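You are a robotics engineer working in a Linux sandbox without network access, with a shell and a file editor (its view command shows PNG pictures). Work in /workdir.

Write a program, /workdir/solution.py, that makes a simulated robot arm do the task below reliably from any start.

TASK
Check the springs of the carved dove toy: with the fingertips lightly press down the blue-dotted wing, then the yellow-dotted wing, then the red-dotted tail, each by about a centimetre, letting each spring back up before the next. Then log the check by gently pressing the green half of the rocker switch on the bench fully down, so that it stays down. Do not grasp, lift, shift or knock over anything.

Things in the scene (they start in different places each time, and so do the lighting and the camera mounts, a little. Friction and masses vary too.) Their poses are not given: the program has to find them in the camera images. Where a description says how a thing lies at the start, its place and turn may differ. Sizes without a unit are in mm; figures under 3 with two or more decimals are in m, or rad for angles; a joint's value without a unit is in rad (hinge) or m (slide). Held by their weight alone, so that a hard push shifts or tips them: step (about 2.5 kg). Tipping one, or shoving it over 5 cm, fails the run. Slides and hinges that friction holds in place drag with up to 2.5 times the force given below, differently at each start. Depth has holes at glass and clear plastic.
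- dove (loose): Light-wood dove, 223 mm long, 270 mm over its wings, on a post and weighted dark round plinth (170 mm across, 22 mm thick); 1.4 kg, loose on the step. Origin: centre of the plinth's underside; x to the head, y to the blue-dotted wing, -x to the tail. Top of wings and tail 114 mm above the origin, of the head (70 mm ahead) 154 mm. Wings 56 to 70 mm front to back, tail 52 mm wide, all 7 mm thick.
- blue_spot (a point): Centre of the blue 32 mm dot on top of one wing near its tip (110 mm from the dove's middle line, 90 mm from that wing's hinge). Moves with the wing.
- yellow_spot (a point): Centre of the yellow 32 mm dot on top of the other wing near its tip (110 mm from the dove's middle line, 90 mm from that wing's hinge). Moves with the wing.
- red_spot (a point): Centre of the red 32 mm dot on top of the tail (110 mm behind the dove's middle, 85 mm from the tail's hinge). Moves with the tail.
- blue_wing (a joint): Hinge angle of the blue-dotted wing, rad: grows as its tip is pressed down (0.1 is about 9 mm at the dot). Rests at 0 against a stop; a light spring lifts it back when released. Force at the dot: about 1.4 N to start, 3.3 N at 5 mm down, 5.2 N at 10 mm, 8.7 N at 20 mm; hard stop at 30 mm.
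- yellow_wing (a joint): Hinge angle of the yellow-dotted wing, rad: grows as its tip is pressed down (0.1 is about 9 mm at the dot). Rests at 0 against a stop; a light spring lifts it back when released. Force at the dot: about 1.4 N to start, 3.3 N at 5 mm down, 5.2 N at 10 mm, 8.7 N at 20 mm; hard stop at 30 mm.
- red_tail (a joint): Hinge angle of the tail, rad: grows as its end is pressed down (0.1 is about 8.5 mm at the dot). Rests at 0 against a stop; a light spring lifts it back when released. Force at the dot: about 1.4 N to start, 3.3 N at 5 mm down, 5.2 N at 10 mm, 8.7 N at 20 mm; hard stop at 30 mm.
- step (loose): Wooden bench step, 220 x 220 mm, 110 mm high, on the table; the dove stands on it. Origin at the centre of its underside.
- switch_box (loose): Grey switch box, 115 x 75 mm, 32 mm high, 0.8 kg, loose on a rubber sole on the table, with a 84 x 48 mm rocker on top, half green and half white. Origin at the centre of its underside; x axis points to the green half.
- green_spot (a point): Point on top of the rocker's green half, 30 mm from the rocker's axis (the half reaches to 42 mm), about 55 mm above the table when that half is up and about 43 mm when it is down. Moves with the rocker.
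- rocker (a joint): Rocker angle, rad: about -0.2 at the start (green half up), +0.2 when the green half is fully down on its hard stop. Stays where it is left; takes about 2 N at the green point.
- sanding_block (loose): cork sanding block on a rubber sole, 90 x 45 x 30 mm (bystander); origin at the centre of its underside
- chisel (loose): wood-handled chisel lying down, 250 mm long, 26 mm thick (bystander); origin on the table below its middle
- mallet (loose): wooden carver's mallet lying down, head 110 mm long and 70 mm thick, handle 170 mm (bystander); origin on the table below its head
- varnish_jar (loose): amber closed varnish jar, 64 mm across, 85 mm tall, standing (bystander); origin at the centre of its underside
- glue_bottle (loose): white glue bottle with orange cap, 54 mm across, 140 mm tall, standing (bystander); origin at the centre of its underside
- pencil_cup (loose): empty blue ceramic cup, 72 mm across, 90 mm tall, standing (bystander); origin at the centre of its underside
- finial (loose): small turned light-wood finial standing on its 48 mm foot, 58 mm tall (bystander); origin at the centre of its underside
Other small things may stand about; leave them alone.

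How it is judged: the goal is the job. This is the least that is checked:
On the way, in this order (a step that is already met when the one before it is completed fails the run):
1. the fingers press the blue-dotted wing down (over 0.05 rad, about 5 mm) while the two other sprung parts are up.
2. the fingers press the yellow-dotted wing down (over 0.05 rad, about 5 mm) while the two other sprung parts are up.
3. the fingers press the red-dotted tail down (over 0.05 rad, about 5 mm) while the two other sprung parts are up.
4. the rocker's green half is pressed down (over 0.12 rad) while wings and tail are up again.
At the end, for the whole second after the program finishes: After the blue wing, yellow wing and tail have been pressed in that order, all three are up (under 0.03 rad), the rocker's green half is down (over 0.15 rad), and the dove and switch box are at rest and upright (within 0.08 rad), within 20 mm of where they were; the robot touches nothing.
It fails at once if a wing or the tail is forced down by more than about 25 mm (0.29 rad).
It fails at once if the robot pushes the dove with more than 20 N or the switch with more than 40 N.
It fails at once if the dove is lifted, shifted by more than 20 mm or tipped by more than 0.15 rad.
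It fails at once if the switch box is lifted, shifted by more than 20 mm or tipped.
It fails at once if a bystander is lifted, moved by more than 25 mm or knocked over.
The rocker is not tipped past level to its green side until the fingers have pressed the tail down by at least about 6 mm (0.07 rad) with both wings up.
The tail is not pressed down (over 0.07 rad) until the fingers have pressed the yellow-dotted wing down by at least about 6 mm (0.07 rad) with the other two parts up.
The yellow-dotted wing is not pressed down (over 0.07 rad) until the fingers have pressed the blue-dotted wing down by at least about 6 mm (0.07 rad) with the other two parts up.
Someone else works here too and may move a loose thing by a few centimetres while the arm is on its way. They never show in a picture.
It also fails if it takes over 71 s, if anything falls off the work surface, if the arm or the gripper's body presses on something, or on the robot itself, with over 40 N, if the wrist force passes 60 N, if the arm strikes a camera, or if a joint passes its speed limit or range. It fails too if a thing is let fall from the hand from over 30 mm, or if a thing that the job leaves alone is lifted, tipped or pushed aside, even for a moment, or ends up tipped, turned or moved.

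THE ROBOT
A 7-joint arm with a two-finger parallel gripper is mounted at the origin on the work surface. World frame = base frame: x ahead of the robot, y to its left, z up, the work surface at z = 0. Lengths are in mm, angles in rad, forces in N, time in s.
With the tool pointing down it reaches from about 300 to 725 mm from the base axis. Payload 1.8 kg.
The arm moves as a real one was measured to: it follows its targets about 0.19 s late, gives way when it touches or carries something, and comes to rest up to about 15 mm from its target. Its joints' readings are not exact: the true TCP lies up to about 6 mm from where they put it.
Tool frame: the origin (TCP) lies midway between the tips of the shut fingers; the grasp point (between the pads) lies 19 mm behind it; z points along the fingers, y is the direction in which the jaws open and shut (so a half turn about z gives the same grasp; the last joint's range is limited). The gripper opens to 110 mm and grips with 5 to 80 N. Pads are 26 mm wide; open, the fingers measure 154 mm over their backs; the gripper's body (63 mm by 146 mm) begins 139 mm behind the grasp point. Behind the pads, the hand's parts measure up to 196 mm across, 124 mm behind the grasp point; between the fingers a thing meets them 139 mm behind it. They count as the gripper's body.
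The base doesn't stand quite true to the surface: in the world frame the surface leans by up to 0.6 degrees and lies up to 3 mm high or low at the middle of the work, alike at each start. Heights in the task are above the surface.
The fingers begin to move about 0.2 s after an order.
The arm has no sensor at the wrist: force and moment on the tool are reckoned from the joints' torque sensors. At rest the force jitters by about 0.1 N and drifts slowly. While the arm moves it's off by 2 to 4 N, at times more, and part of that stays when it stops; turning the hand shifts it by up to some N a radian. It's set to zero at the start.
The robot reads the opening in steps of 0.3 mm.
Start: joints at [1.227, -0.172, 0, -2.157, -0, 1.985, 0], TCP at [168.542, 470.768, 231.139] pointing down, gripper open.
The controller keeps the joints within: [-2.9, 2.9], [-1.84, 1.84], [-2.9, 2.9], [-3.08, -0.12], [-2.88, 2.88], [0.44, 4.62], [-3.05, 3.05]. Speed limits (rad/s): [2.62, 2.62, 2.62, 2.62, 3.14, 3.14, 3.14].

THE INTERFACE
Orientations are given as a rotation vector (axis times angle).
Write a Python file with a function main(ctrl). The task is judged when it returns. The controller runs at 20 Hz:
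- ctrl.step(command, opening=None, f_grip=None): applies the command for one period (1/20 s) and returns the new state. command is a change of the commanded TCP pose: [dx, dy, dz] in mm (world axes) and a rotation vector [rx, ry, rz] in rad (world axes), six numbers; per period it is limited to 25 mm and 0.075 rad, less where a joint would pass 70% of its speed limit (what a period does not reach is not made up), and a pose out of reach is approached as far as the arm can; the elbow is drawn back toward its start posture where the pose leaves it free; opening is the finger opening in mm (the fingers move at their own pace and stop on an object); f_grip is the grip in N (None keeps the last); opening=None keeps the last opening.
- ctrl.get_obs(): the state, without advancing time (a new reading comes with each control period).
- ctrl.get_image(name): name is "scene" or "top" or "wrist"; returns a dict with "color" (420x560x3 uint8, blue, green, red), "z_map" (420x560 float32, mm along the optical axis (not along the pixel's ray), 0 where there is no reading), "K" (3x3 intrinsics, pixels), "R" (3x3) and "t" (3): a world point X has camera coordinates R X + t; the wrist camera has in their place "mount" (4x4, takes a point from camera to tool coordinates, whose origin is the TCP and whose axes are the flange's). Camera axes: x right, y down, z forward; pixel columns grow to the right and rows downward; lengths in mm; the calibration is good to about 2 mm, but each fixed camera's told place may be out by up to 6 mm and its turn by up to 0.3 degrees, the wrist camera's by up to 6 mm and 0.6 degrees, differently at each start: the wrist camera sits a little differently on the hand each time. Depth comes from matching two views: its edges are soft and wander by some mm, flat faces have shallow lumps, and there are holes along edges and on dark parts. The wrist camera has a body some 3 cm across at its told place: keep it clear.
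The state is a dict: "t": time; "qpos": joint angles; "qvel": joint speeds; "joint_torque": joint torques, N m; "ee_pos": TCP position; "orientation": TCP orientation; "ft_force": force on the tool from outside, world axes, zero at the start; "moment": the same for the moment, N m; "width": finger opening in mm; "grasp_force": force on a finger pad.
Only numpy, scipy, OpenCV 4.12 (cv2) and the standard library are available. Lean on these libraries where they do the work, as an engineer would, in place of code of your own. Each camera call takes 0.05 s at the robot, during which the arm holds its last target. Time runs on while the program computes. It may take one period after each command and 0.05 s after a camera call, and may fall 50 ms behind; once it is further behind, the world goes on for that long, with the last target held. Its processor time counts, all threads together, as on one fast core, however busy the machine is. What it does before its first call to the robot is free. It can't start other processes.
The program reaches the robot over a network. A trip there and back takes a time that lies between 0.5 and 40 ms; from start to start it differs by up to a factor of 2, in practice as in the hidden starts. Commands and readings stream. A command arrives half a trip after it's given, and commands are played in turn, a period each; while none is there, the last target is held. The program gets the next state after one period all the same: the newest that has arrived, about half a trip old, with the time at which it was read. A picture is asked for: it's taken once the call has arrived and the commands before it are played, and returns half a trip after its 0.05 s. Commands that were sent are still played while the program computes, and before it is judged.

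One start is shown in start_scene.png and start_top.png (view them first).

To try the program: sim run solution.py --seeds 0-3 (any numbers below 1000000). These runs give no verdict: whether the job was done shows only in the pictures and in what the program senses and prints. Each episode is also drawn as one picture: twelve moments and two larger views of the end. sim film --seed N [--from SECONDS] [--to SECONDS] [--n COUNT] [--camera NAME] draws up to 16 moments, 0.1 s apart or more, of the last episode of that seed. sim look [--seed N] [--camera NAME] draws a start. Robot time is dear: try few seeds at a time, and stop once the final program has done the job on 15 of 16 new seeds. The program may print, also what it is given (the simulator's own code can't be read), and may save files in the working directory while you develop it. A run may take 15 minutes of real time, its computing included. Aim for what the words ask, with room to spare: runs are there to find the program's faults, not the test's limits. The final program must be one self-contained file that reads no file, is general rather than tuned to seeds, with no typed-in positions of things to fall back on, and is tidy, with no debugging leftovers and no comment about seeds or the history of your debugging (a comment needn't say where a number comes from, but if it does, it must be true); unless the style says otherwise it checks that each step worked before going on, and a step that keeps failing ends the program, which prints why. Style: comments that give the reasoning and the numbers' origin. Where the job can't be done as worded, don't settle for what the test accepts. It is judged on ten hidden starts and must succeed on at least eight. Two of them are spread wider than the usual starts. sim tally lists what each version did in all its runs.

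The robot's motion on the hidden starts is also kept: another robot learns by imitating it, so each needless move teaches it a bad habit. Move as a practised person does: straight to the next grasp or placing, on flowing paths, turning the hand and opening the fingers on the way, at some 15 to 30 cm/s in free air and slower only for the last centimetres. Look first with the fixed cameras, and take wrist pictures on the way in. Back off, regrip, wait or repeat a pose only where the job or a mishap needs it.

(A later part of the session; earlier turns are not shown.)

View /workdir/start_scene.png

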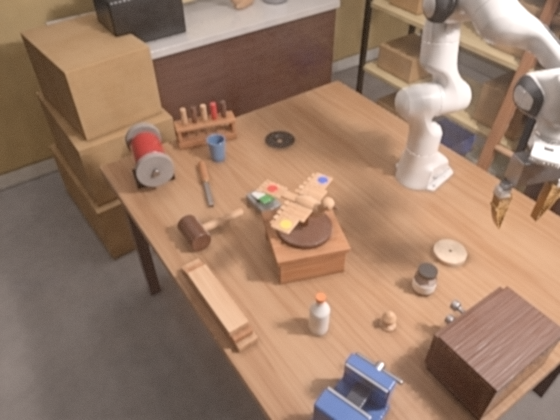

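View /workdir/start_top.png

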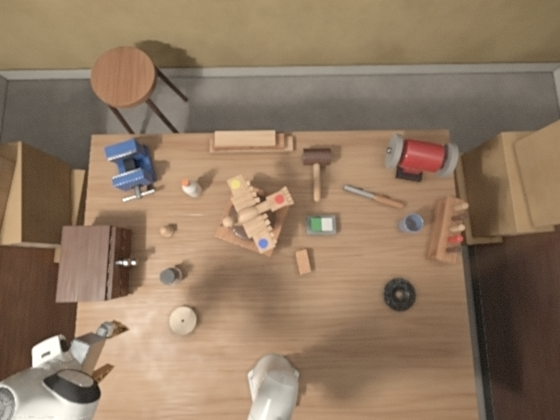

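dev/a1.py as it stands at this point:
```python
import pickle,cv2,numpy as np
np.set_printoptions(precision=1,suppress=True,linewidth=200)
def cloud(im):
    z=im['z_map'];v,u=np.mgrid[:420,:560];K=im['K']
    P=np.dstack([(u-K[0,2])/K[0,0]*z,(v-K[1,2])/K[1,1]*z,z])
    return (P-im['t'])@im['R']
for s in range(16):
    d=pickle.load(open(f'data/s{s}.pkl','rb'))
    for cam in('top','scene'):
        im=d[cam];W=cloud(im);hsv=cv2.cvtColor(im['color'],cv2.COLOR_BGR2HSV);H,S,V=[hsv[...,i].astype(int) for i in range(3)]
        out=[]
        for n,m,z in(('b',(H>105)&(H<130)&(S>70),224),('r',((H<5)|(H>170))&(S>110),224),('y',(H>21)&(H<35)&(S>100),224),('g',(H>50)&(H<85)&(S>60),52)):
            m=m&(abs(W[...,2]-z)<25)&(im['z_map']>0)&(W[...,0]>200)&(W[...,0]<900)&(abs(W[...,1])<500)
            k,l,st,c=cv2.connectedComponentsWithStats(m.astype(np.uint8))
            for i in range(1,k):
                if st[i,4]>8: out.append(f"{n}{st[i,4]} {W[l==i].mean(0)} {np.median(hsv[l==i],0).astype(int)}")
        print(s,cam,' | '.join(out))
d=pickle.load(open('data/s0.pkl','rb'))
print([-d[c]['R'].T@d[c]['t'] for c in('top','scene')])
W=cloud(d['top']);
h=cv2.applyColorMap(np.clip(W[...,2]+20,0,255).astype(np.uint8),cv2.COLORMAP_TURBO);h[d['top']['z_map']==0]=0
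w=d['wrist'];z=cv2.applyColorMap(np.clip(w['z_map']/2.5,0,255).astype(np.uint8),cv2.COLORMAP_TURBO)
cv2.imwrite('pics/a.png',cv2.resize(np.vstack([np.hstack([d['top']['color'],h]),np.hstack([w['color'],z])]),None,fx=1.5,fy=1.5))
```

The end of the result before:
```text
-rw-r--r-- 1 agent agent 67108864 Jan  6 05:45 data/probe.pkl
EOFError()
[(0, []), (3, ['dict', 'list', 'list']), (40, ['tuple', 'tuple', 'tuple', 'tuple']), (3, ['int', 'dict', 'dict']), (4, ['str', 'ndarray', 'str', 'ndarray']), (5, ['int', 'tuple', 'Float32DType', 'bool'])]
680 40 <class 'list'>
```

```bash
cd /workdir; python3 -c "import matplotlib; print(matplotlib.__version__)"; cat > dev/a2.py <<'E'
import pickle,cv2,numpy as np
from scipy.spatial.transform import Rotation as Rot
np.set_printoptions(precision=1,suppress=True,linewidth=200)
P,log,imgs=pickle.load(open('/tmp/probe.pkl','rb'))
print(imgs[0][2].keys())
for i,(c,o) in enumerate(log):
    if i%2==0 and (i<190 or i>560 or 230<i<320): 
        z=Rot.from_rotvec(o['orientation']).as_matrix()[:,2]
        print(i,round(o['t'],3),c,o['ee_pos']-c,o['ee_pos'][2].round(1),o['ft_force'],o['width'],(z[:2]*1000))
for n,a,i,b in imgs: print(n,round(log[n-1][1]['t'],3),round(a['t'],3),round(b['t'],3),round(log[n][1]['t'],3))
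sel=[2,4,5,6,7,8,9,10,14,21,26,28,30,33,36,39]
ims=[]
for k in sel:
    im=imgs[k][2]['color'].copy();cv2.putText(im,f"{k} n{imgs[k][0]}",(5,20),0,0.7,(255,255,255),2);ims.append(cv2.resize(im,None,fx=.85,fy=.85))
cv2.imwrite('pics/a.png',np.vstack([np.hstack(ims[i*4:i*4+4]) for i in range(4)]))
E
python3 dev/a2.py
```

View /workdir/pics/a.png

```text
dict_keys(['color', 'z_map', 'K', 'mount'])
0 0.117 [169.2 471.1 232.2] [-0.   0.  -0.2] 232.1 [ 0.1 -0.   0. ] 110.376 [0.6 2.3]
2 0.217 [169.2 471.1 236. ] [ 0.   0.  -3.9] 232.0 [-0.1 -0.   0. ] 110.376 [0.6 2.3]
4 0.317 [169.2 471.1 246.5] [  0.    0.  -14.4] 232.0 [-0.1 -0.2  0.1] 108.916 [0.6 2.3]
6 0.417 [169.2 471.1 262.8] [  0.3   0.8 -29.7] 233.1 [ 0.  -0.8 -0.9] 78.25599999999999 [1.4 4.3]
8 0.517 [169.2 471.1 281.3] [  1.    2.8 -42.5] 238.8 [-0.6 -0.2 -2.8] 37.668 [3.1 9.2]
10 0.617 [169.2 471.1 297.7] [  1.2   3.2 -46.2] 251.4 [-0.  -0.1 -2.4] 5.84 [3.1 9.1]
12 0.717 [169.2 471.1 308.2] [  1.2   3.4 -38.5] 269.7 [-0.4  1.4 -2.4] 0.584 [ 3.5 10.4]
14 0.817 [169.2 471.1 311.9] [  1.3   3.7 -22.9] 289.0 [-0.5  1.3  1. ] 0.584 [ 5.2 15. ]
16 0.917 [169.3 471.1 312.1] [ 1.4  4.1 -8.1] 303.9 [-0.2 -0.2  0.5] 0.584 [ 7.3 20.9]
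18 1.017 [170.1 470.3 312. ] [ 0.8  5.4 -0.5] 311.5 [0.4 0.3 0.3] 0.584 [ 8.7 25. ]
20 1.117 [173.1 467.8 312. ] [-2.   8.1  0.8] 312.7 [ 0.4  0.8 -1. ] 0.584 [ 9.  25.7]
22 1.3 [179.1 462.6 311.8] [-6.3 11.7  0.6] 312.4 [0.3 0.  0.4] 0.584 [ 7.5 23.4]
24 1.4 [188.8 454.3 311.6] [-13.8  18.9   0.7] 312.3 [-0.4  1.4 -0.6] 0.584 [ 6.7 22.7]
26 1.583 [202.6 442.5 311.3] [-15.7  24.3   0.4] 311.7 [-0.4  1.2 -0.3] 0.584 [ 3.1 19.6]
28 1.683 [220.5 427.1 310.9] [-24.4  34.4   0.2] 311.1 [-0.2  1.7 -1. ] 0.584 [ 0.8 18.9]
30 1.783 [242.3 408.4 310.4] [-36.6  46.2   0.2] 310.5 [-1.   1.9 -0.6] 0.584 [-1.2 18.3]
32 1.967 [267.8 386.6 309.8] [-31.   43.5   0. ] 309.8 [ 2.4  0.8 -1.1] 0.584 [-1.1 16.7]
34 2.067 [296.3 362.1 309.1] [-44.1  54.6   0.9] 310.0 [-0.9  0.3 -2.2] 0.584 [-1.4 17.8]
36 2.25 [327.3 335.5 308.4] [-34.9  46.2   1.1] 309.5 [ 0.7 -0.3  0. ] 0.584 [ 2.8 15.5]
38 2.35 [359.9 307.5 307.6] [-45.3  53.7   1.5] 309.1 [ 2.6 -1.7 -2.5] 0.584 [ 1.  16.8]
40 2.45 [393.4 278.8 306.9] [-58.8  63.4   1.8] 308.7 [1.  1.6 0.2] 0.584 [ 1.7 16.1]
42 2.633 [426.9 250.1 306.1] [-48.6  43.5   0.4] 306.5 [ 5.8 -3.4 -1.1] 0.584 [-0.8 15.3]
44 2.733 [459.5 222.1 305.3] [-63.5  49.6   0.4] 305.8 [ 2.  -1.9 -1.7] 0.584 [-3.7 18.2]
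46 2.917 [490.5 195.6 304.6] [-51.8  33.8   1.9] 306.5 [ 4.6 -1.2 -0.6] 0.584 [ 0.2 19.4]
48 3.017 [519.  171.1 303.9] [-56.8  35.3   2. ] 306.0 [ 4.2 -3.1 -1.7] 0.584 [ 3.9 13.8]
50 3.117 [544.4 149.3 303.4] [-62.1  38.3   1.9] 305.3 [ 3.4 -1.7 -1.4] 0.584 [8.3 5.3]
52 3.3 [566.3 130.5 302.9] [-41.9  21.5   1.9] 304.7 [ 4.9 -4.1 -1.4] 0.584 [16.2 -0.4]
54 3.4 [584.2 115.2 302.4] [-42.5  22.8   0.8] 303.2 [ 2.8 -2.9 -0.4] 0.584 [18.6 -2.8]
56 3.583 [598.  103.4 302.1] [-24.2  12.5   0.3] 302.4 [ 5.1 -3.4 -0.5] 0.584 [28.1 -1.6]
58 3.683 [607.7  95.  301.9] [-20.4   9.8  -0.5] 301.3 [ 5.  -3.7 -0.8] 0.584 [30.  -4.8]
60 3.783 [613.7  89.8 301.8] [-17.2   7.7  -1.4] 300.4 [ 4.7 -4.  -0.8] 0.584 [28.2 -6.6]
62 3.967 [616.7  87.3 301.7] [-6.  -1.3 -1.4] 300.2 [ 4.2 -4.1 -0.6] 0.584 [ 27.2 -10. ]
64 4.067 [617.5  86.6 301.7] [-2.5 -3.8 -1.7] 300.0 [ 4.1 -2.6 -0.2] 0.584 [ 26.5 -11.8]
66 4.25 [617.6  86.5 301.7] [ 1.5 -5.  -1.8] 299.9 [ 5.6 -3.1 -0.3] 0.584 [ 25.5 -12.8]
68 4.35 [617.6  86.5 301.7] [ 2.3 -4.7 -1.7] 300.0 [ 5.  -3.5 -1.4] 0.584 [ 25.2 -12.2]
70 4.45 [617.6  86.5 301.7] [ 2.5 -4.  -1.5] 300.1 [ 5.  -3.5 -1.6] 0.584 [ 24.9 -10.6]
72 4.55 [617.6  86.5 301.7] [ 2.6 -3.2 -1.5] 300.2 [ 5.1 -3.8 -0.7] 0.584 [24.6 -8.4]
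74 4.733 [617.6  86.6 301.5] [ 2.8 -2.2 -1.5] 300.0 [ 4.6 -3.8 -0.6] 0.584 [24.  -4.3]
76 4.833 [617.4  86.7 299.1] [ 3.  -2.1  0.8] 299.9 [ 4.6 -4.  -0.8] 0.584 [23.7 -2.9]
78 5.017 [617.1  87.1 292. ] [ 3.2 -1.6  7.1] 299.1 [ 4.  -3.9 -1.2] 0.584 [22. -0.]
80 5.117 [616.5  87.7 281.1] [ 3.6 -1.8 16.7] 297.9 [ 4.2 -4.4 -0.5] 0.584 [19.9  0.6]
82 5.3 [615.9  88.3 268.7] [ 1.  -1.6 20.5] 289.2 [ 5.4 -3.7 -0.7] 0.584 [5.9 0.6]
84 5.4 [615.4  88.9 257.8] [-0.2 -1.9 23.4] 281.1 [ 4.9 -3.9 -0.7] 0.584 [-2.   0.1]
86 5.583 [615.   89.3 250.7] [ 0.4 -0.9 14.2] 264.9 [ 4.7 -4.3 -1.2] 0.584 [-3.4  1.6]
88 5.683 [614.9  89.4 248.2] [-0.6 -0.7  8.9] 257.2 [ 4.7 -5.1 -1.5] 0.584 [-6.8  1.9]
90 5.867 [614.9  89.4 248.1] [-1.5  0.2  2.2] 250.3 [ 5.5 -3.3 -0.9] 0.584 [-9.   3.9]
92 5.967 [614.9  89.4 248.1] [-1.6  0.4  1.3] 249.5 [ 5.4 -4.3 -1. ] 0.584 [-9.4  4.9]
94 6.067 [614.9  89.4 248.1] [-1.4  0.6  1.2] 249.4 [ 5.5 -3.8 -1. ] 0.584 [-9.2  6.1]
96 6.25 [614.9  89.4 247.4] [-1.3  1.2  1.7] 249.1 [ 5.6 -3.9 -1.4] 0.584 [-9.5  8.7]
98 6.35 [614.9  89.4 245.9] [-1.3  1.4  3.1] 248.9 [ 5.8 -3.7 -1.3] 0.584 [-9.7  9.7]
100 6.45 [614.9  89.4 244.4] [-1.1  1.6  4.5] 248.8 [ 5.7 -3.7 -1.1] 0.584 [-9.4 10.7]
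102 6.633 [614.9  89.4 242.9] [-0.9  1.8  4.5] 247.4 [ 5.2 -3.5 -0.8] 0.584 [-8.7 11.6]
104 6.733 [614.9  89.4 241.4] [-1.   1.8  5. ] 246.4 [ 5.5 -3.2 -1. ] 0.584 [-9.  11.7]
106 6.917 [614.9  89.4 239.9] [-1.   1.9  4.3] 244.2 [ 4.5 -2.6 -0.7] 0.584 [-8.8 11.8]
108 7.017 [614.9  89.4 238.4] [-1.1  1.8  4.7] 243.1 [ 4.2 -3.1 -1.2] 0.584 [-9.1 11.9]
110 7.117 [614.9  89.4 236.9] [-1.1  1.8  5.2] 242.1 [ 4.1 -2.8 -0.7] 0.584 [-9.1 11.9]
112 7.3 [614.9  89.4 235.4] [-1.2  1.9  4.6] 240.0 [ 5.  -3.3 -1.2] 0.584 [-8.9 12. ]
114 7.4 [614.9  89.4 233.9] [-1.3  1.8  5.1] 239.0 [ 5.  -3.7 -1. ] 0.584 [-9.1 12.1]
116 7.583 [614.9  89.4 232.4] [-1.3  1.9  4.6] 237.0 [ 6.1 -3.2 -1.3] 0.584 [-8.7 12.2]
118 7.683 [614.9  89.4 230.9] [-1.5  1.8  5. ] 235.9 [ 6.1 -3.  -1.2] 0.584 [-9.  12.2]
120 7.783 [614.9  89.4 229.4] [-1.5  1.8  5.6] 235.0 [ 6.5 -2.4 -1.6] 0.584 [-8.9 12.3]
122 7.967 [614.9  89.4 227.9] [-1.6  1.9  5. ] 232.9 [ 6.3 -3.3 -1.2] 0.584 [-8.6 12.4]
124 8.067 [614.9  89.4 226.4] [-1.7  1.8  5.6] 231.9 [ 6.4 -3.1 -0.7] 0.584 [-8.9 12.4]
126 8.25 [614.9  89.4 224.9] [-1.8  1.9  5.1] 230.0 [ 5.7 -3.7 -0.2] 0.584 [-8.4 12.5]
128 8.35 [614.9  89.4 223.4] [-2.   1.8  5.5] 228.9 [ 5.4 -4.   0.4] 0.584 [-8.7 12.5]
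130 8.45 [614.9  89.4 221.9] [-1.9  1.8  6.5] 228.4 [ 4.7 -3.8  1.8] 0.584 [-8.4 12.6]
132 8.633 [614.9  89.4 220.4] [-1.9  1.9  7.4] 227.8 [ 4.5 -4.   1.7] 0.584 [-8.2 12.8]
134 8.733 [614.9  89.4 218.9] [-1.9  1.9  8.4] 227.3 [ 4.7 -3.9  2.2] 0.584 [-8.1 12.9]
136 8.917 [614.9  89.4 217.4] [-1.9  1.9  8.5] 225.9 [ 4.3 -3.9  2.8] 0.584 [-7.6 13. ]
138 9.017 [614.9  89.4 215.9] [-1.9  1.9  9.4] 225.3 [ 3.7 -4.3  3.1] 0.584 [-7.5 13.1]
140 9.117 [614.9  89.4 214.4] [-1.9  1.9 10.5] 224.9 [ 3.5 -4.7  3.3] 0.584 [-7.4 13.1]
142 9.3 [614.9  89.4 212.9] [-1.9  1.9 10.7] 223.5 [ 3.6 -4.5  4.5] 0.584 [-7.  13.3]
144 9.4 [614.9  89.4 211.4] [-1.9  1.9 11.7] 223.1 [ 3.6 -4.4  4.6] 0.584 [-6.9 13.4]
146 9.583 [614.9  89.4 209.9] [-1.9  1.9 12. ] 221.9 [ 3.2 -4.7  5. ] 0.584 [-6.5 13.5]
148 9.683 [614.9  89.4 208.4] [-2.   2.  12.9] 221.3 [ 3.2 -5.3  5.3] 0.584 [-6.4 13.6]
150 9.783 [614.9  89.4 206.9] [-2.  2. 14.] 220.8 [ 3.1 -5.7  5.5] 0.584 [-6.3 13.6]
152 9.967 [614.9  89.4 205.4] [-2.1  2.  14.1] 219.5 [ 2.9 -6.1  6.9] 0.584 [-6.  13.8]
154 10.067 [614.9  89.4 203.9] [-2.1  2.  15.2] 219.1 [ 2.7 -5.9  7.2] 0.584 [-5.9 13.9]
156 10.25 [614.9  89.4 203.1] [-2.2  2.1 14.7] 217.8 [ 3.  -5.7  7.7] 0.584 [-5.7 14. ]
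158 10.35 [614.9  89.4 203.1] [-2.2  2.1 14.2] 217.3 [ 3.1 -5.9  7.9] 0.584 [-5.6 14.1]
160 10.45 [614.9  89.4 203.1] [-2.2  2.1 14.1] 217.2 [ 3.  -5.7  8.1] 0.584 [-5.6 14.1]
162 10.55 [614.9  89.4 203.1] [-2.2  2.1 14.1] 217.2 [ 3.  -5.6  8.1] 0.584 [-5.6 14.1]
164 10.733 [614.9  89.4 203.2] [-2.2  2.1 14. ] 217.2 [ 3.1 -5.7  8.1] 0.584 [-5.7 14.1]
166 10.833 [614.9  89.4 205.4] [-2.2  2.1 11.8] 217.2 [ 3.1 -5.7  8.3] 0.584 [-5.7 14.1]
168 10.933 [614.9  89.4 211.9] [-2.2  2.1  5.3] 217.2 [ 3.1 -5.7  8.2] 0.584 [-5.7 14.1]
170 11.117 [614.9  89.4 223.1] [-2.   2.1 -4.5] 218.6 [ 1.9 -6.1  6.4] 0.584 [-3.4 14.2]
172 11.217 [614.9  89.4 237.7] [ -1.5   2.1 -17. ] 220.7 [ 1.3 -5.7  3.7] 0.584 [-0.1 14.6]
174 11.4 [614.9  89.4 253.5] [  1.2   2.4 -21.6] 231.9 [ 3.9 -4.1 -0.9] 0.584 [ 9.8 15.4]
176 11.5 [614.9  89.4 268.1] [  3.9   2.9 -28.3] 239.8 [ 4.5 -3.9 -1.5] 0.584 [16.3 16.6]
178 11.6 [614.9  89.4 279.3] [  4.2   3.  -31.4] 248.0 [ 4.5 -3.5 -0.7] 0.584 [15.3 16.4]
180 11.783 [614.9  89.4 285.9] [  4.6   3.2 -16.9] 269.0 [ 6.1 -4.1 -0.2] 0.584 [15.9 16.6]
182 11.883 [614.9  89.4 288. ] [  5.2   3.3 -10.7] 277.3 [ 6.  -4.4 -0.6] 0.584 [19.3 17.3]
184 12.067 [614.8  89.5 288.1] [ 5.5  3.2 -3.5] 284.7 [ 6.  -4.5 -1.5] 0.584 [20.3 17.3]
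186 12.167 [613.4  89.8 288.2] [ 7.   2.8 -2.8] 285.4 [ 5.8 -4.3 -1.3] 0.584 [20.5 17.3]
188 12.267 [608.7  91.  288.5] [11.5  1.6 -3.2] 285.3 [ 5.4 -4.1 -1.4] 0.584 [19.9 17.1]
232 15.217 [403.8 144.5 266.7] [ 5.4 -3.1 19.6] 286.3 [ 4.6 -4.7  0.5] 0.584 [-8.  -5.2]
234 15.317 [402.7 145.1 255.4] [ 4.8 -3.6 22. ] 277.4 [ 5.  -4.8 -0.3] 0.584 [-10.4  -6.1]
236 15.5 [402.  145.5 248.1] [ 4.  -3.1 13.1] 261.2 [ 3.9 -4.5 -0.7] 0.584 [-9.2 -6. ]
238 15.6 [401.8 145.7 245.5] [ 2.3 -3.3  8.2] 253.7 [ 5.3 -4.9 -1.4] 0.584 [-11.5  -6.9]
240 15.783 [401.8 145.7 245.4] [ 0.9 -3.1  1.6] 247.0 [ 6.4 -3.2 -1.6] 0.584 [-12.5  -6.9]
242 15.883 [401.8 145.7 245.4] [ 0.6 -3.1  0.7] 246.1 [ 5.5 -3.2 -1.2] 0.584 [-12.8  -6.6]
244 15.983 [401.8 145.7 245.4] [ 0.7 -3.   0.7] 246.1 [ 5.6 -2.8 -1.2] 0.584 [-12.6  -6.1]
246 16.167 [401.8 145.7 244.6] [ 0.7 -2.8  1.5] 246.1 [ 5.5 -2.9 -1.1] 0.584 [-12.6  -5. ]
248 16.267 [401.8 145.7 243.1] [ 0.7 -2.7  3. ] 246.1 [ 5.4 -3.  -0.8] 0.584 [-12.7  -4.6]
250 16.367 [401.8 145.7 241.6] [ 0.9 -2.5  4.4] 246.0 [ 4.8 -3.2 -0.6] 0.584 [-12.1  -4.1]
252 16.55 [401.8 145.7 240.1] [ 0.8 -2.3  4.2] 244.3 [ 5.9 -2.7 -1.1] 0.584 [-11.5  -3.1]
254 16.65 [401.8 145.7 238.6] [ 0.6 -2.3  4.6] 243.3 [ 5.4 -2.6 -1.2] 0.584 [-11.7  -2.9]
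256 16.833 [401.8 145.7 237.1] [ 0.5 -2.2  4.1] 241.2 [ 5.3 -2.9 -1.6] 0.584 [-11.2  -2. ]
258 16.933 [401.8 145.7 235.6] [ 0.2 -2.2  4.5] 240.2 [ 5.8 -3.9 -1.4] 0.584 [-11.4  -1.8]
260 17.033 [401.8 145.7 234.1] [ 0.2 -2.1  5.1] 239.3 [ 5.5 -3.9 -0.6] 0.584 [-11.2  -1.5]
262 17.217 [401.8 145.7 232.6] [-0.  -2.   4.6] 237.2 [ 5.2 -3.7 -0.8] 0.584 [-10.7  -0.7]
264 17.317 [401.8 145.7 231.1] [-0.2 -2.   5.2] 236.3 [ 5.1 -4.2 -1. ] 0.584 [-10.8  -0.5]
266 17.5 [401.8 145.7 229.6] [-0.3 -1.9  4.7] 234.4 [ 4.7 -6.1 -1.6] 0.584 [-10.1   0.3]
268 17.6 [401.8 145.7 228.1] [-0.6 -1.9  5.2] 233.3 [ 4.2 -5.7 -2.6] 0.584 [-10.3   0.5]
270 17.7 [401.8 145.7 226.6] [-0.6 -1.9  5.8] 232.4 [ 3.9 -5.3 -2.4] 0.584 [-10.    0.8]
272 17.883 [401.8 145.7 225.1] [-0.8 -1.8  5.3] 230.4 [ 3.9 -4.2 -2.3] 0.584 [-9.5  1.5]
274 17.983 [401.8 145.7 223.6] [-1.  -1.9  5.9] 229.5 [ 4.4 -4.5 -1.3] 0.584 [-9.5  1.7]
276 18.167 [401.8 145.7 222.1] [-1.1 -1.8  5.4] 227.6 [ 5.3 -3.9 -1.1] 0.584 [-8.7  2.4]
278 18.267 [401.8 145.7 220.6] [-1.1 -1.7  6.5] 227.2 [ 4.3 -4.4 -0. ] 0.584 [-8.3  2.7]
280 18.367 [401.8 145.7 219.1] [-1.  -1.7  7.9] 227.1 [ 4.2 -4.9  0.2] 0.584 [-8.3  3. ]
282 18.55 [401.8 145.7 217.6] [-1.  -1.7  8.2] 225.8 [ 4.6 -4.7  1.5] 0.584 [-7.6  3.7]
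284 18.65 [401.8 145.7 216.1] [-1.  -1.7  9.1] 225.2 [ 4.4 -4.6  1.5] 0.584 [-7.2  4. ]
286 18.833 [401.8 145.7 214.6] [-1.  -1.7  9.2] 223.8 [ 4.  -4.5  1.7] 0.584 [-6.3  4.7]
288 18.933 [401.8 145.7 213.1] [-0.9 -1.7 10.1] 223.2 [ 4.8 -5.3  1.9] 0.584 [-5.9  5. ]
290 19.033 [401.8 145.7 211.6] [-0.9 -1.7 11. ] 222.7 [ 4.8 -5.6  2.2] 0.584 [-5.5  5.3]
292 19.217 [401.8 145.7 210.1] [-0.8 -1.7 11.1] 221.2 [ 4.9 -4.6  2.7] 0.584 [-4.5  6. ]
294 19.317 [401.8 145.7 208.6] [-0.8 -1.7 12.1] 220.7 [ 4.4 -4.8  2.7] 0.584 [-4.1  6.3]
296 19.5 [401.8 145.7 207.1] [-0.7 -1.7 12.3] 219.4 [ 4.6 -4.8  3.1] 0.584 [-3.  7.]
298 19.6 [401.8 145.7 205.6] [-0.6 -1.7 13.1] 218.8 [ 5.1 -4.2  3.8] 0.584 [-2.5  7.3]
300 19.7 [401.8 145.7 204.1] [-0.6 -1.7 14.1] 218.3 [ 4.8 -4.5  4.6] 0.584 [-2.   7.6]
302 19.883 [401.8 145.7 203.4] [-0.5 -1.7 13.5] 216.8 [ 4.5 -4.4  4.8] 0.584 [-0.8  8.3]
304 19.983 [401.8 145.7 203.4] [-0.4 -1.7 13. ] 216.4 [ 4.5 -4.6  5.5] 0.584 [-0.4  8.5]
306 20.083 [401.8 145.7 203.4] [-0.4 -1.7 12.8] 216.2 [ 4.5 -4.1  5.5] 0.584 [-0.2  8.8]
308 20.183 [401.8 145.7 203.4] [-0.4 -1.7 12.8] 216.2 [ 4.6 -4.2  5.6] 0.584 [-0.3  8.9]
310 20.367 [401.8 145.7 203.5] [-0.4 -1.7 12.7] 216.2 [ 4.5 -4.4  5.7] 0.584 [-0.4  9.2]
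312 20.467 [401.8 145.7 205.7] [-0.4 -1.7 10.5] 216.2 [ 4.6 -4.4  5.5] 0.584 [-0.4  9.4]
314 20.567 [401.8 145.7 212.2] [-0.4 -1.7  4. ] 216.2 [ 4.7 -4.4  5.5] 0.584 [-0.5  9.5]
316 20.75 [401.8 145.7 223.4] [-0.2 -1.5 -7. ] 216.4 [ 3.8 -4.6  5.7] 0.584 [-0.1  9.9]
318 20.85 [401.8 145.7 238. ] [  0.3  -1.3 -20.8] 217.2 [ 2.6 -5.1  4.6] 0.584 [ 1.5 10.5]
562 36.717 [ 630.5 -261.5  129.4] [-0.7  3.8  3.4] 132.8 [ 3.4 -3.5 -0.2] 0.584 [-3.4 11.5]
564 36.817 [ 630.5 -261.5  129.4] [-0.8  3.8  3.1] 132.5 [ 3.8 -3.7 -0. ] 0.584 [-3.4 11.6]
566 36.917 [ 630.5 -261.5  129.4] [-0.7  3.8  3. ] 132.4 [ 4.2 -3.5  0.1] 0.584 [-3.1 11.6]
568 37.017 [ 630.5 -261.5  129.4] [-0.6  3.7  2.9] 132.3 [ 4.1 -3.5 -0.2] 0.584 [-2.9 11.7]
570 37.2 [ 630.5 -261.6  129.3] [-0.6  3.7  2.9] 132.2 [ 4.2 -4.   0.1] 0.584 [-2.9 11.9]
572 37.3 [ 630.5 -261.7  126.6] [-0.7  3.8  5.6] 132.1 [ 4.2 -4.1  0.1] 0.584 [-2.9 12.1]
574 37.483 [ 630.6 -262.2  119. ] [-0.4  4.1 12.3] 131.3 [ 4.6 -4.5  0.8] 0.584 [-1.4 11.7]
576 37.583 [ 630.7 -263.   107.2] [-0.7  4.7 21.9] 129.1 [ 4.7 -4.7  0.3] 0.584 [-1.2 11.7]
578 37.767 [ 630.9 -263.8   93.8] [-0.2  4.6 24.1] 117.8 [ 4.5 -5.7  1.7] 0.584 [ 2.  10.3]
580 37.867 [ 631.  -264.6   81.9] [-0.9  4.9 26.2] 108.1 [ 4.8 -4.4  0. ] 0.584 [-0.3 10.7]
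582 38.05 [ 631.1 -265.1   74.3] [-0.8  4.1 15.8] 90.1 [ 4.6 -3.5 -0.5] 0.584 [-0.9 10.1]
584 38.15 [ 631.1 -265.2   71.6] [-1.3  4.  10.1] 81.7 [ 5.6 -5.9 -1.4] 0.584 [-3.3 10.7]
586 38.333 [ 631.1 -265.3   71.5] [-1.2  3.5  2.9] 74.5 [ 7.4 -4.8 -0.8] 0.584 [-4.6 10.9]
588 38.433 [ 631.1 -265.3   71.5] [-1.1  3.4  2.3] 73.8 [ 7.1 -5.1 -0.1] 0.584 [-4.6 11.1]
590 38.533 [ 631.1 -265.3   71.5] [-0.9  3.4  2.4] 73.9 [ 6.9 -4.6  0. ] 0.584 [-4.1 11. ]
592 38.717 [ 631.1 -265.3   70.8] [-0.8  3.4  3.1] 73.8 [ 6.9 -4.5 -0.2] 0.584 [-3.8 11. ]
594 38.817 [ 631.1 -265.3   69.3] [-0.8  3.4  4.5] 73.8 [ 6.9 -4.6 -0.4] 0.584 [-3.8 11.1]
596 38.917 [ 631.1 -265.3   67.8] [-0.8  3.3  6. ] 73.8 [ 7.1 -4.5 -0.4] 0.584 [-3.5 11.1]
598 39.1 [ 631.1 -265.3   66.3] [-0.7  3.3  6.9] 73.1 [ 6.3 -3.1  0. ] 0.584 [-2.8 11. ]
600 39.2 [ 631.1 -265.3   64.8] [-0.8  3.3  7.6] 72.4 [ 6.1 -3.3 -0.5] 0.584 [-2.8 11.1]
602 39.383 [ 631.1 -265.3   63.3] [-0.8  3.3  6.9] 70.1 [ 6.1 -3.  -0.3] 0.584 [-2.7 11.1]
604 39.483 [ 631.1 -265.3   61.8] [-0.9  3.4  7. ] 68.8 [ 5.7 -3.6 -0.3] 0.584 [-3.  11.2]
606 39.583 [ 631.1 -265.3   60.3] [-0.9  3.3  7.5] 67.7 [ 5.9 -3.1 -0.1] 0.584 [-3.1 11.2]
608 39.767 [ 631.1 -265.3   58.8] [-0.9  3.3  6.8] 65.5 [ 5.5 -3.1  0.8] 0.584 [-3.  11.2]
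610 39.867 [ 631.1 -265.3   57.3] [-0.9  3.3  7.3] 64.5 [ 5.4 -2.5  0.7] 0.584 [-3.1 11.3]
612 40.05 [ 631.1 -265.3   55.8] [-0.9  3.2  6.7] 62.5 [ 5.7 -2.7 -0.3] 0.584 [-2.9 11.2]
614 40.15 [ 631.1 -265.3   54.3] [-0.9  3.3  7.1] 61.4 [ 5.1 -3.1 -0.4] 0.584 [-3.1 11.3]
616 40.25 [ 631.1 -265.3   52.8] [-0.7  3.3  8.1] 60.8 [ 5.  -3.4  0.9] 0.584 [-2.6 11.3]
618 40.433 [ 631.1 -265.3   51.3] [-0.7  3.2  9.4] 60.6 [ 4.7 -2.9  1.8] 0.584 [-2.4 11.4]
620 40.533 [ 631.1 -265.3   49.8] [-0.7  3.3 10.8] 60.5 [ 4.7 -2.8  2.2] 0.584 [-2.2 11.4]
622 40.717 [ 631.1 -265.3   48.3] [-0.6  3.3 11.8] 60.1 [ 4.5 -2.4  3.3] 0.584 [-1.4 11.4]
624 40.817 [ 631.1 -265.3   46.8] [-0.5  3.4 12.9] 59.7 [ 4.5 -2.   3. ] 0.584 [-0.8 11.4]
626 40.917 [ 631.1 -265.3   45.3] [-0.4  3.5 13.9] 59.1 [ 3.7 -2.1  3.6] 0.584 [-0.3 11.3]
628 41.1 [ 631.1 -265.3   43.8] [-0.1  3.8 13.4] 57.1 [ 4.1 -2.2  3.5] 0.584 [ 0.7 11.6]
630 41.2 [ 631.1 -265.3   42.3] [ 0.1  3.9 13.9] 56.1 [ 4.6 -2.3  3.1] 0.584 [ 0.8 11.8]
632 41.383 [ 631.1 -265.3   40.8] [ 0.3  4.1 13.6] 54.4 [ 5.1 -2.6  3.6] 0.584 [ 1.3 11.9]
634 41.483 [ 631.1 -265.3   39.3] [ 0.4  4.1 14.6] 53.9 [ 5.  -2.   3.9] 0.584 [ 1.3 12. ]
636 41.583 [ 631.1 -265.3   37.8] [ 0.4  4.2 15.9] 53.6 [ 4.8 -2.   4.2] 0.584 [ 1.4 11.9]
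638 41.767 [ 631.1 -265.3   36.3] [ 0.5  4.2 16.4] 52.7 [ 4.4 -1.7  4.8] 0.584 [ 2.  11.8]
640 41.867 [ 631.1 -265.3   34.8] [ 0.6  4.2 17.6] 52.3 [ 4.6 -1.8  5.2] 0.584 [ 2.1 11.8]
642 42.05 [ 631.1 -265.3   33.3] [ 0.7  4.3 17.9] 51.1 [ 4.5 -2.3  5.1] 0.584 [ 2.7 11.7]
644 42.15 [ 631.1 -265.3   31.8] [ 0.8  4.3 18.7] 50.4 [ 4.9 -2.4  5. ] 0.584 [ 2.9 11.7]
646 42.25 [ 631.1 -265.3   30.3] [ 0.8  4.3 19.5] 49.8 [ 4.9 -2.7  5.2] 0.584 [ 3.  11.7]
648 42.433 [ 631.1 -265.3   28.8] [ 0.9  4.3 20.5] 49.3 [ 4.1 -2.9  7.5] 0.584 [ 3.1 11.6]
650 42.533 [ 631.1 -265.3   27.3] [ 0.9  4.3 22. ] 49.3 [ 4.  -2.9  7.7] 0.584 [ 3.1 11.7]
652 42.717 [ 631.1 -265.3   26.5] [ 0.9  4.2 22.6] 49.1 [ 4.  -2.8  8.9] 0.584 [ 3.3 11.6]
654 42.817 [ 631.1 -265.3   26.5] [ 0.9  4.3 22.5] 49.1 [ 4.  -2.7  9. ] 0.584 [ 3.3 11.7]
656 42.917 [ 631.1 -265.3   26.5] [ 0.9  4.3 22.6] 49.1 [ 4.  -2.8  9.1] 0.584 [ 3.4 11.7]
658 43.017 [ 631.1 -265.3   26.5] [ 0.9  4.3 22.5] 49.1 [ 3.9 -2.7  9.1] 0.584 [ 3.3 11.7]
660 43.2 [ 631.1 -265.3   26.6] [ 0.9  4.3 22.4] 49.1 [ 3.9 -2.6  9.1] 0.584 [ 3.3 11.7]
662 43.3 [ 631.1 -265.3   28.8] [ 0.9  4.3 20.3] 49.1 [ 4.  -2.7  9.2] 0.584 [ 3.4 11.7]
664 43.4 [ 631.1 -265.3   35.3] [ 0.8  4.3 13.7] 49.1 [ 4.  -2.7  9.2] 0.584 [ 3.3 11.7]
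666 43.583 [ 631.1 -265.3   46.5] [0.9 4.2 2.8] 49.3 [ 3.8 -2.7  7.4] 0.584 [ 3.6 11.5]
668 43.683 [ 631.1 -265.3   61.1] [  1.1   4.2 -11.3] 49.8 [ 3.6 -2.6  4.1] 0.584 [ 4.3 11.1]
670 43.867 [ 631.1 -265.3   76.9] [  3.1   2.6 -22.5] 54.5 [ 4.7 -3.6 -1.8] 0.584 [10.5  7.1]
672 43.967 [ 631.1 -265.3   91.5] [  5.7   0.9 -30.9] 60.7 [ 5.9 -5.2 -0.8] 0.584 [18.6  3.1]
674 44.067 [ 631.1 -265.3  102.7] [  6.3   0.4 -33.4] 69.3 [ 5.  -5.9 -2.1] 0.584 [20.2  2.4]
676 44.25 [ 631.1 -265.3  109.3] [  7.1   0.2 -16.8] 92.5 [ 5.1 -5.1  0.5] 0.584 [22.4  2.3]
678 44.35 [ 631.1 -265.3  111.4] [ 7.4  0.2 -9.6] 101.8 [ 3.1 -3.9 -1. ] 0.584 [25.4  1.4]
21 1.117 1.117 1.2 1.25
26 1.45 1.45 1.533 1.583
31 1.783 1.783 1.867 1.917
36 2.117 2.117 2.2 2.25
41 2.45 2.45 2.533 2.583
46 2.783 2.783 2.867 2.917
51 3.117 3.117 3.2 3.25
56 3.45 3.45 3.533 3.583
61 3.783 3.783 3.867 3.917
66 4.117 4.117 4.2 4.25
74 4.6 4.6 4.683 4.733
78 4.883 4.883 4.967 5.017
82 5.167 5.167 5.25 5.3
86 5.45 5.45 5.533 5.583
90 5.733 5.733 5.817 5.867
96 6.117 6.117 6.2 6.25
101 6.45 6.45 6.533 6.583
106 6.783 6.783 6.867 6.917
111 7.117 7.117 7.2 7.25
116 7.45 7.45 7.533 7.583
121 7.783 7.783 7.867 7.917
126 8.117 8.117 8.2 8.25
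131 8.45 8.45 8.533 8.583
136 8.783 8.783 8.867 8.917
141 9.117 9.117 9.2 9.25
146 9.45 9.45 9.533 9.583
151 9.783 9.783 9.867 9.917
156 10.117 10.117 10.2 10.25
164 10.6 10.6 10.683 10.733
169 10.933 10.933 11.017 11.067
174 11.267 11.267 11.35 11.4
179 11.6 11.6 11.683 11.733
184 11.933 11.933 12.017 12.067
189 12.267 12.267 12.35 12.4
194 12.6 12.6 12.683 12.733
199 12.933 12.933 13.017 13.067
204 13.267 13.267 13.35 13.4
209 13.6 13.6 13.683 13.733
214 13.933 13.933 14.017 14.067
224 14.517 14.517 14.6 14.65
Traceback (most recent call last):
  File "<string>", line 1, in <module>
    import matplotlib; print(matplotlib.__version__)
    ^^^^^^^^^^^^^^^^^
ModuleNotFoundError: No module named 'matplotlib'
```

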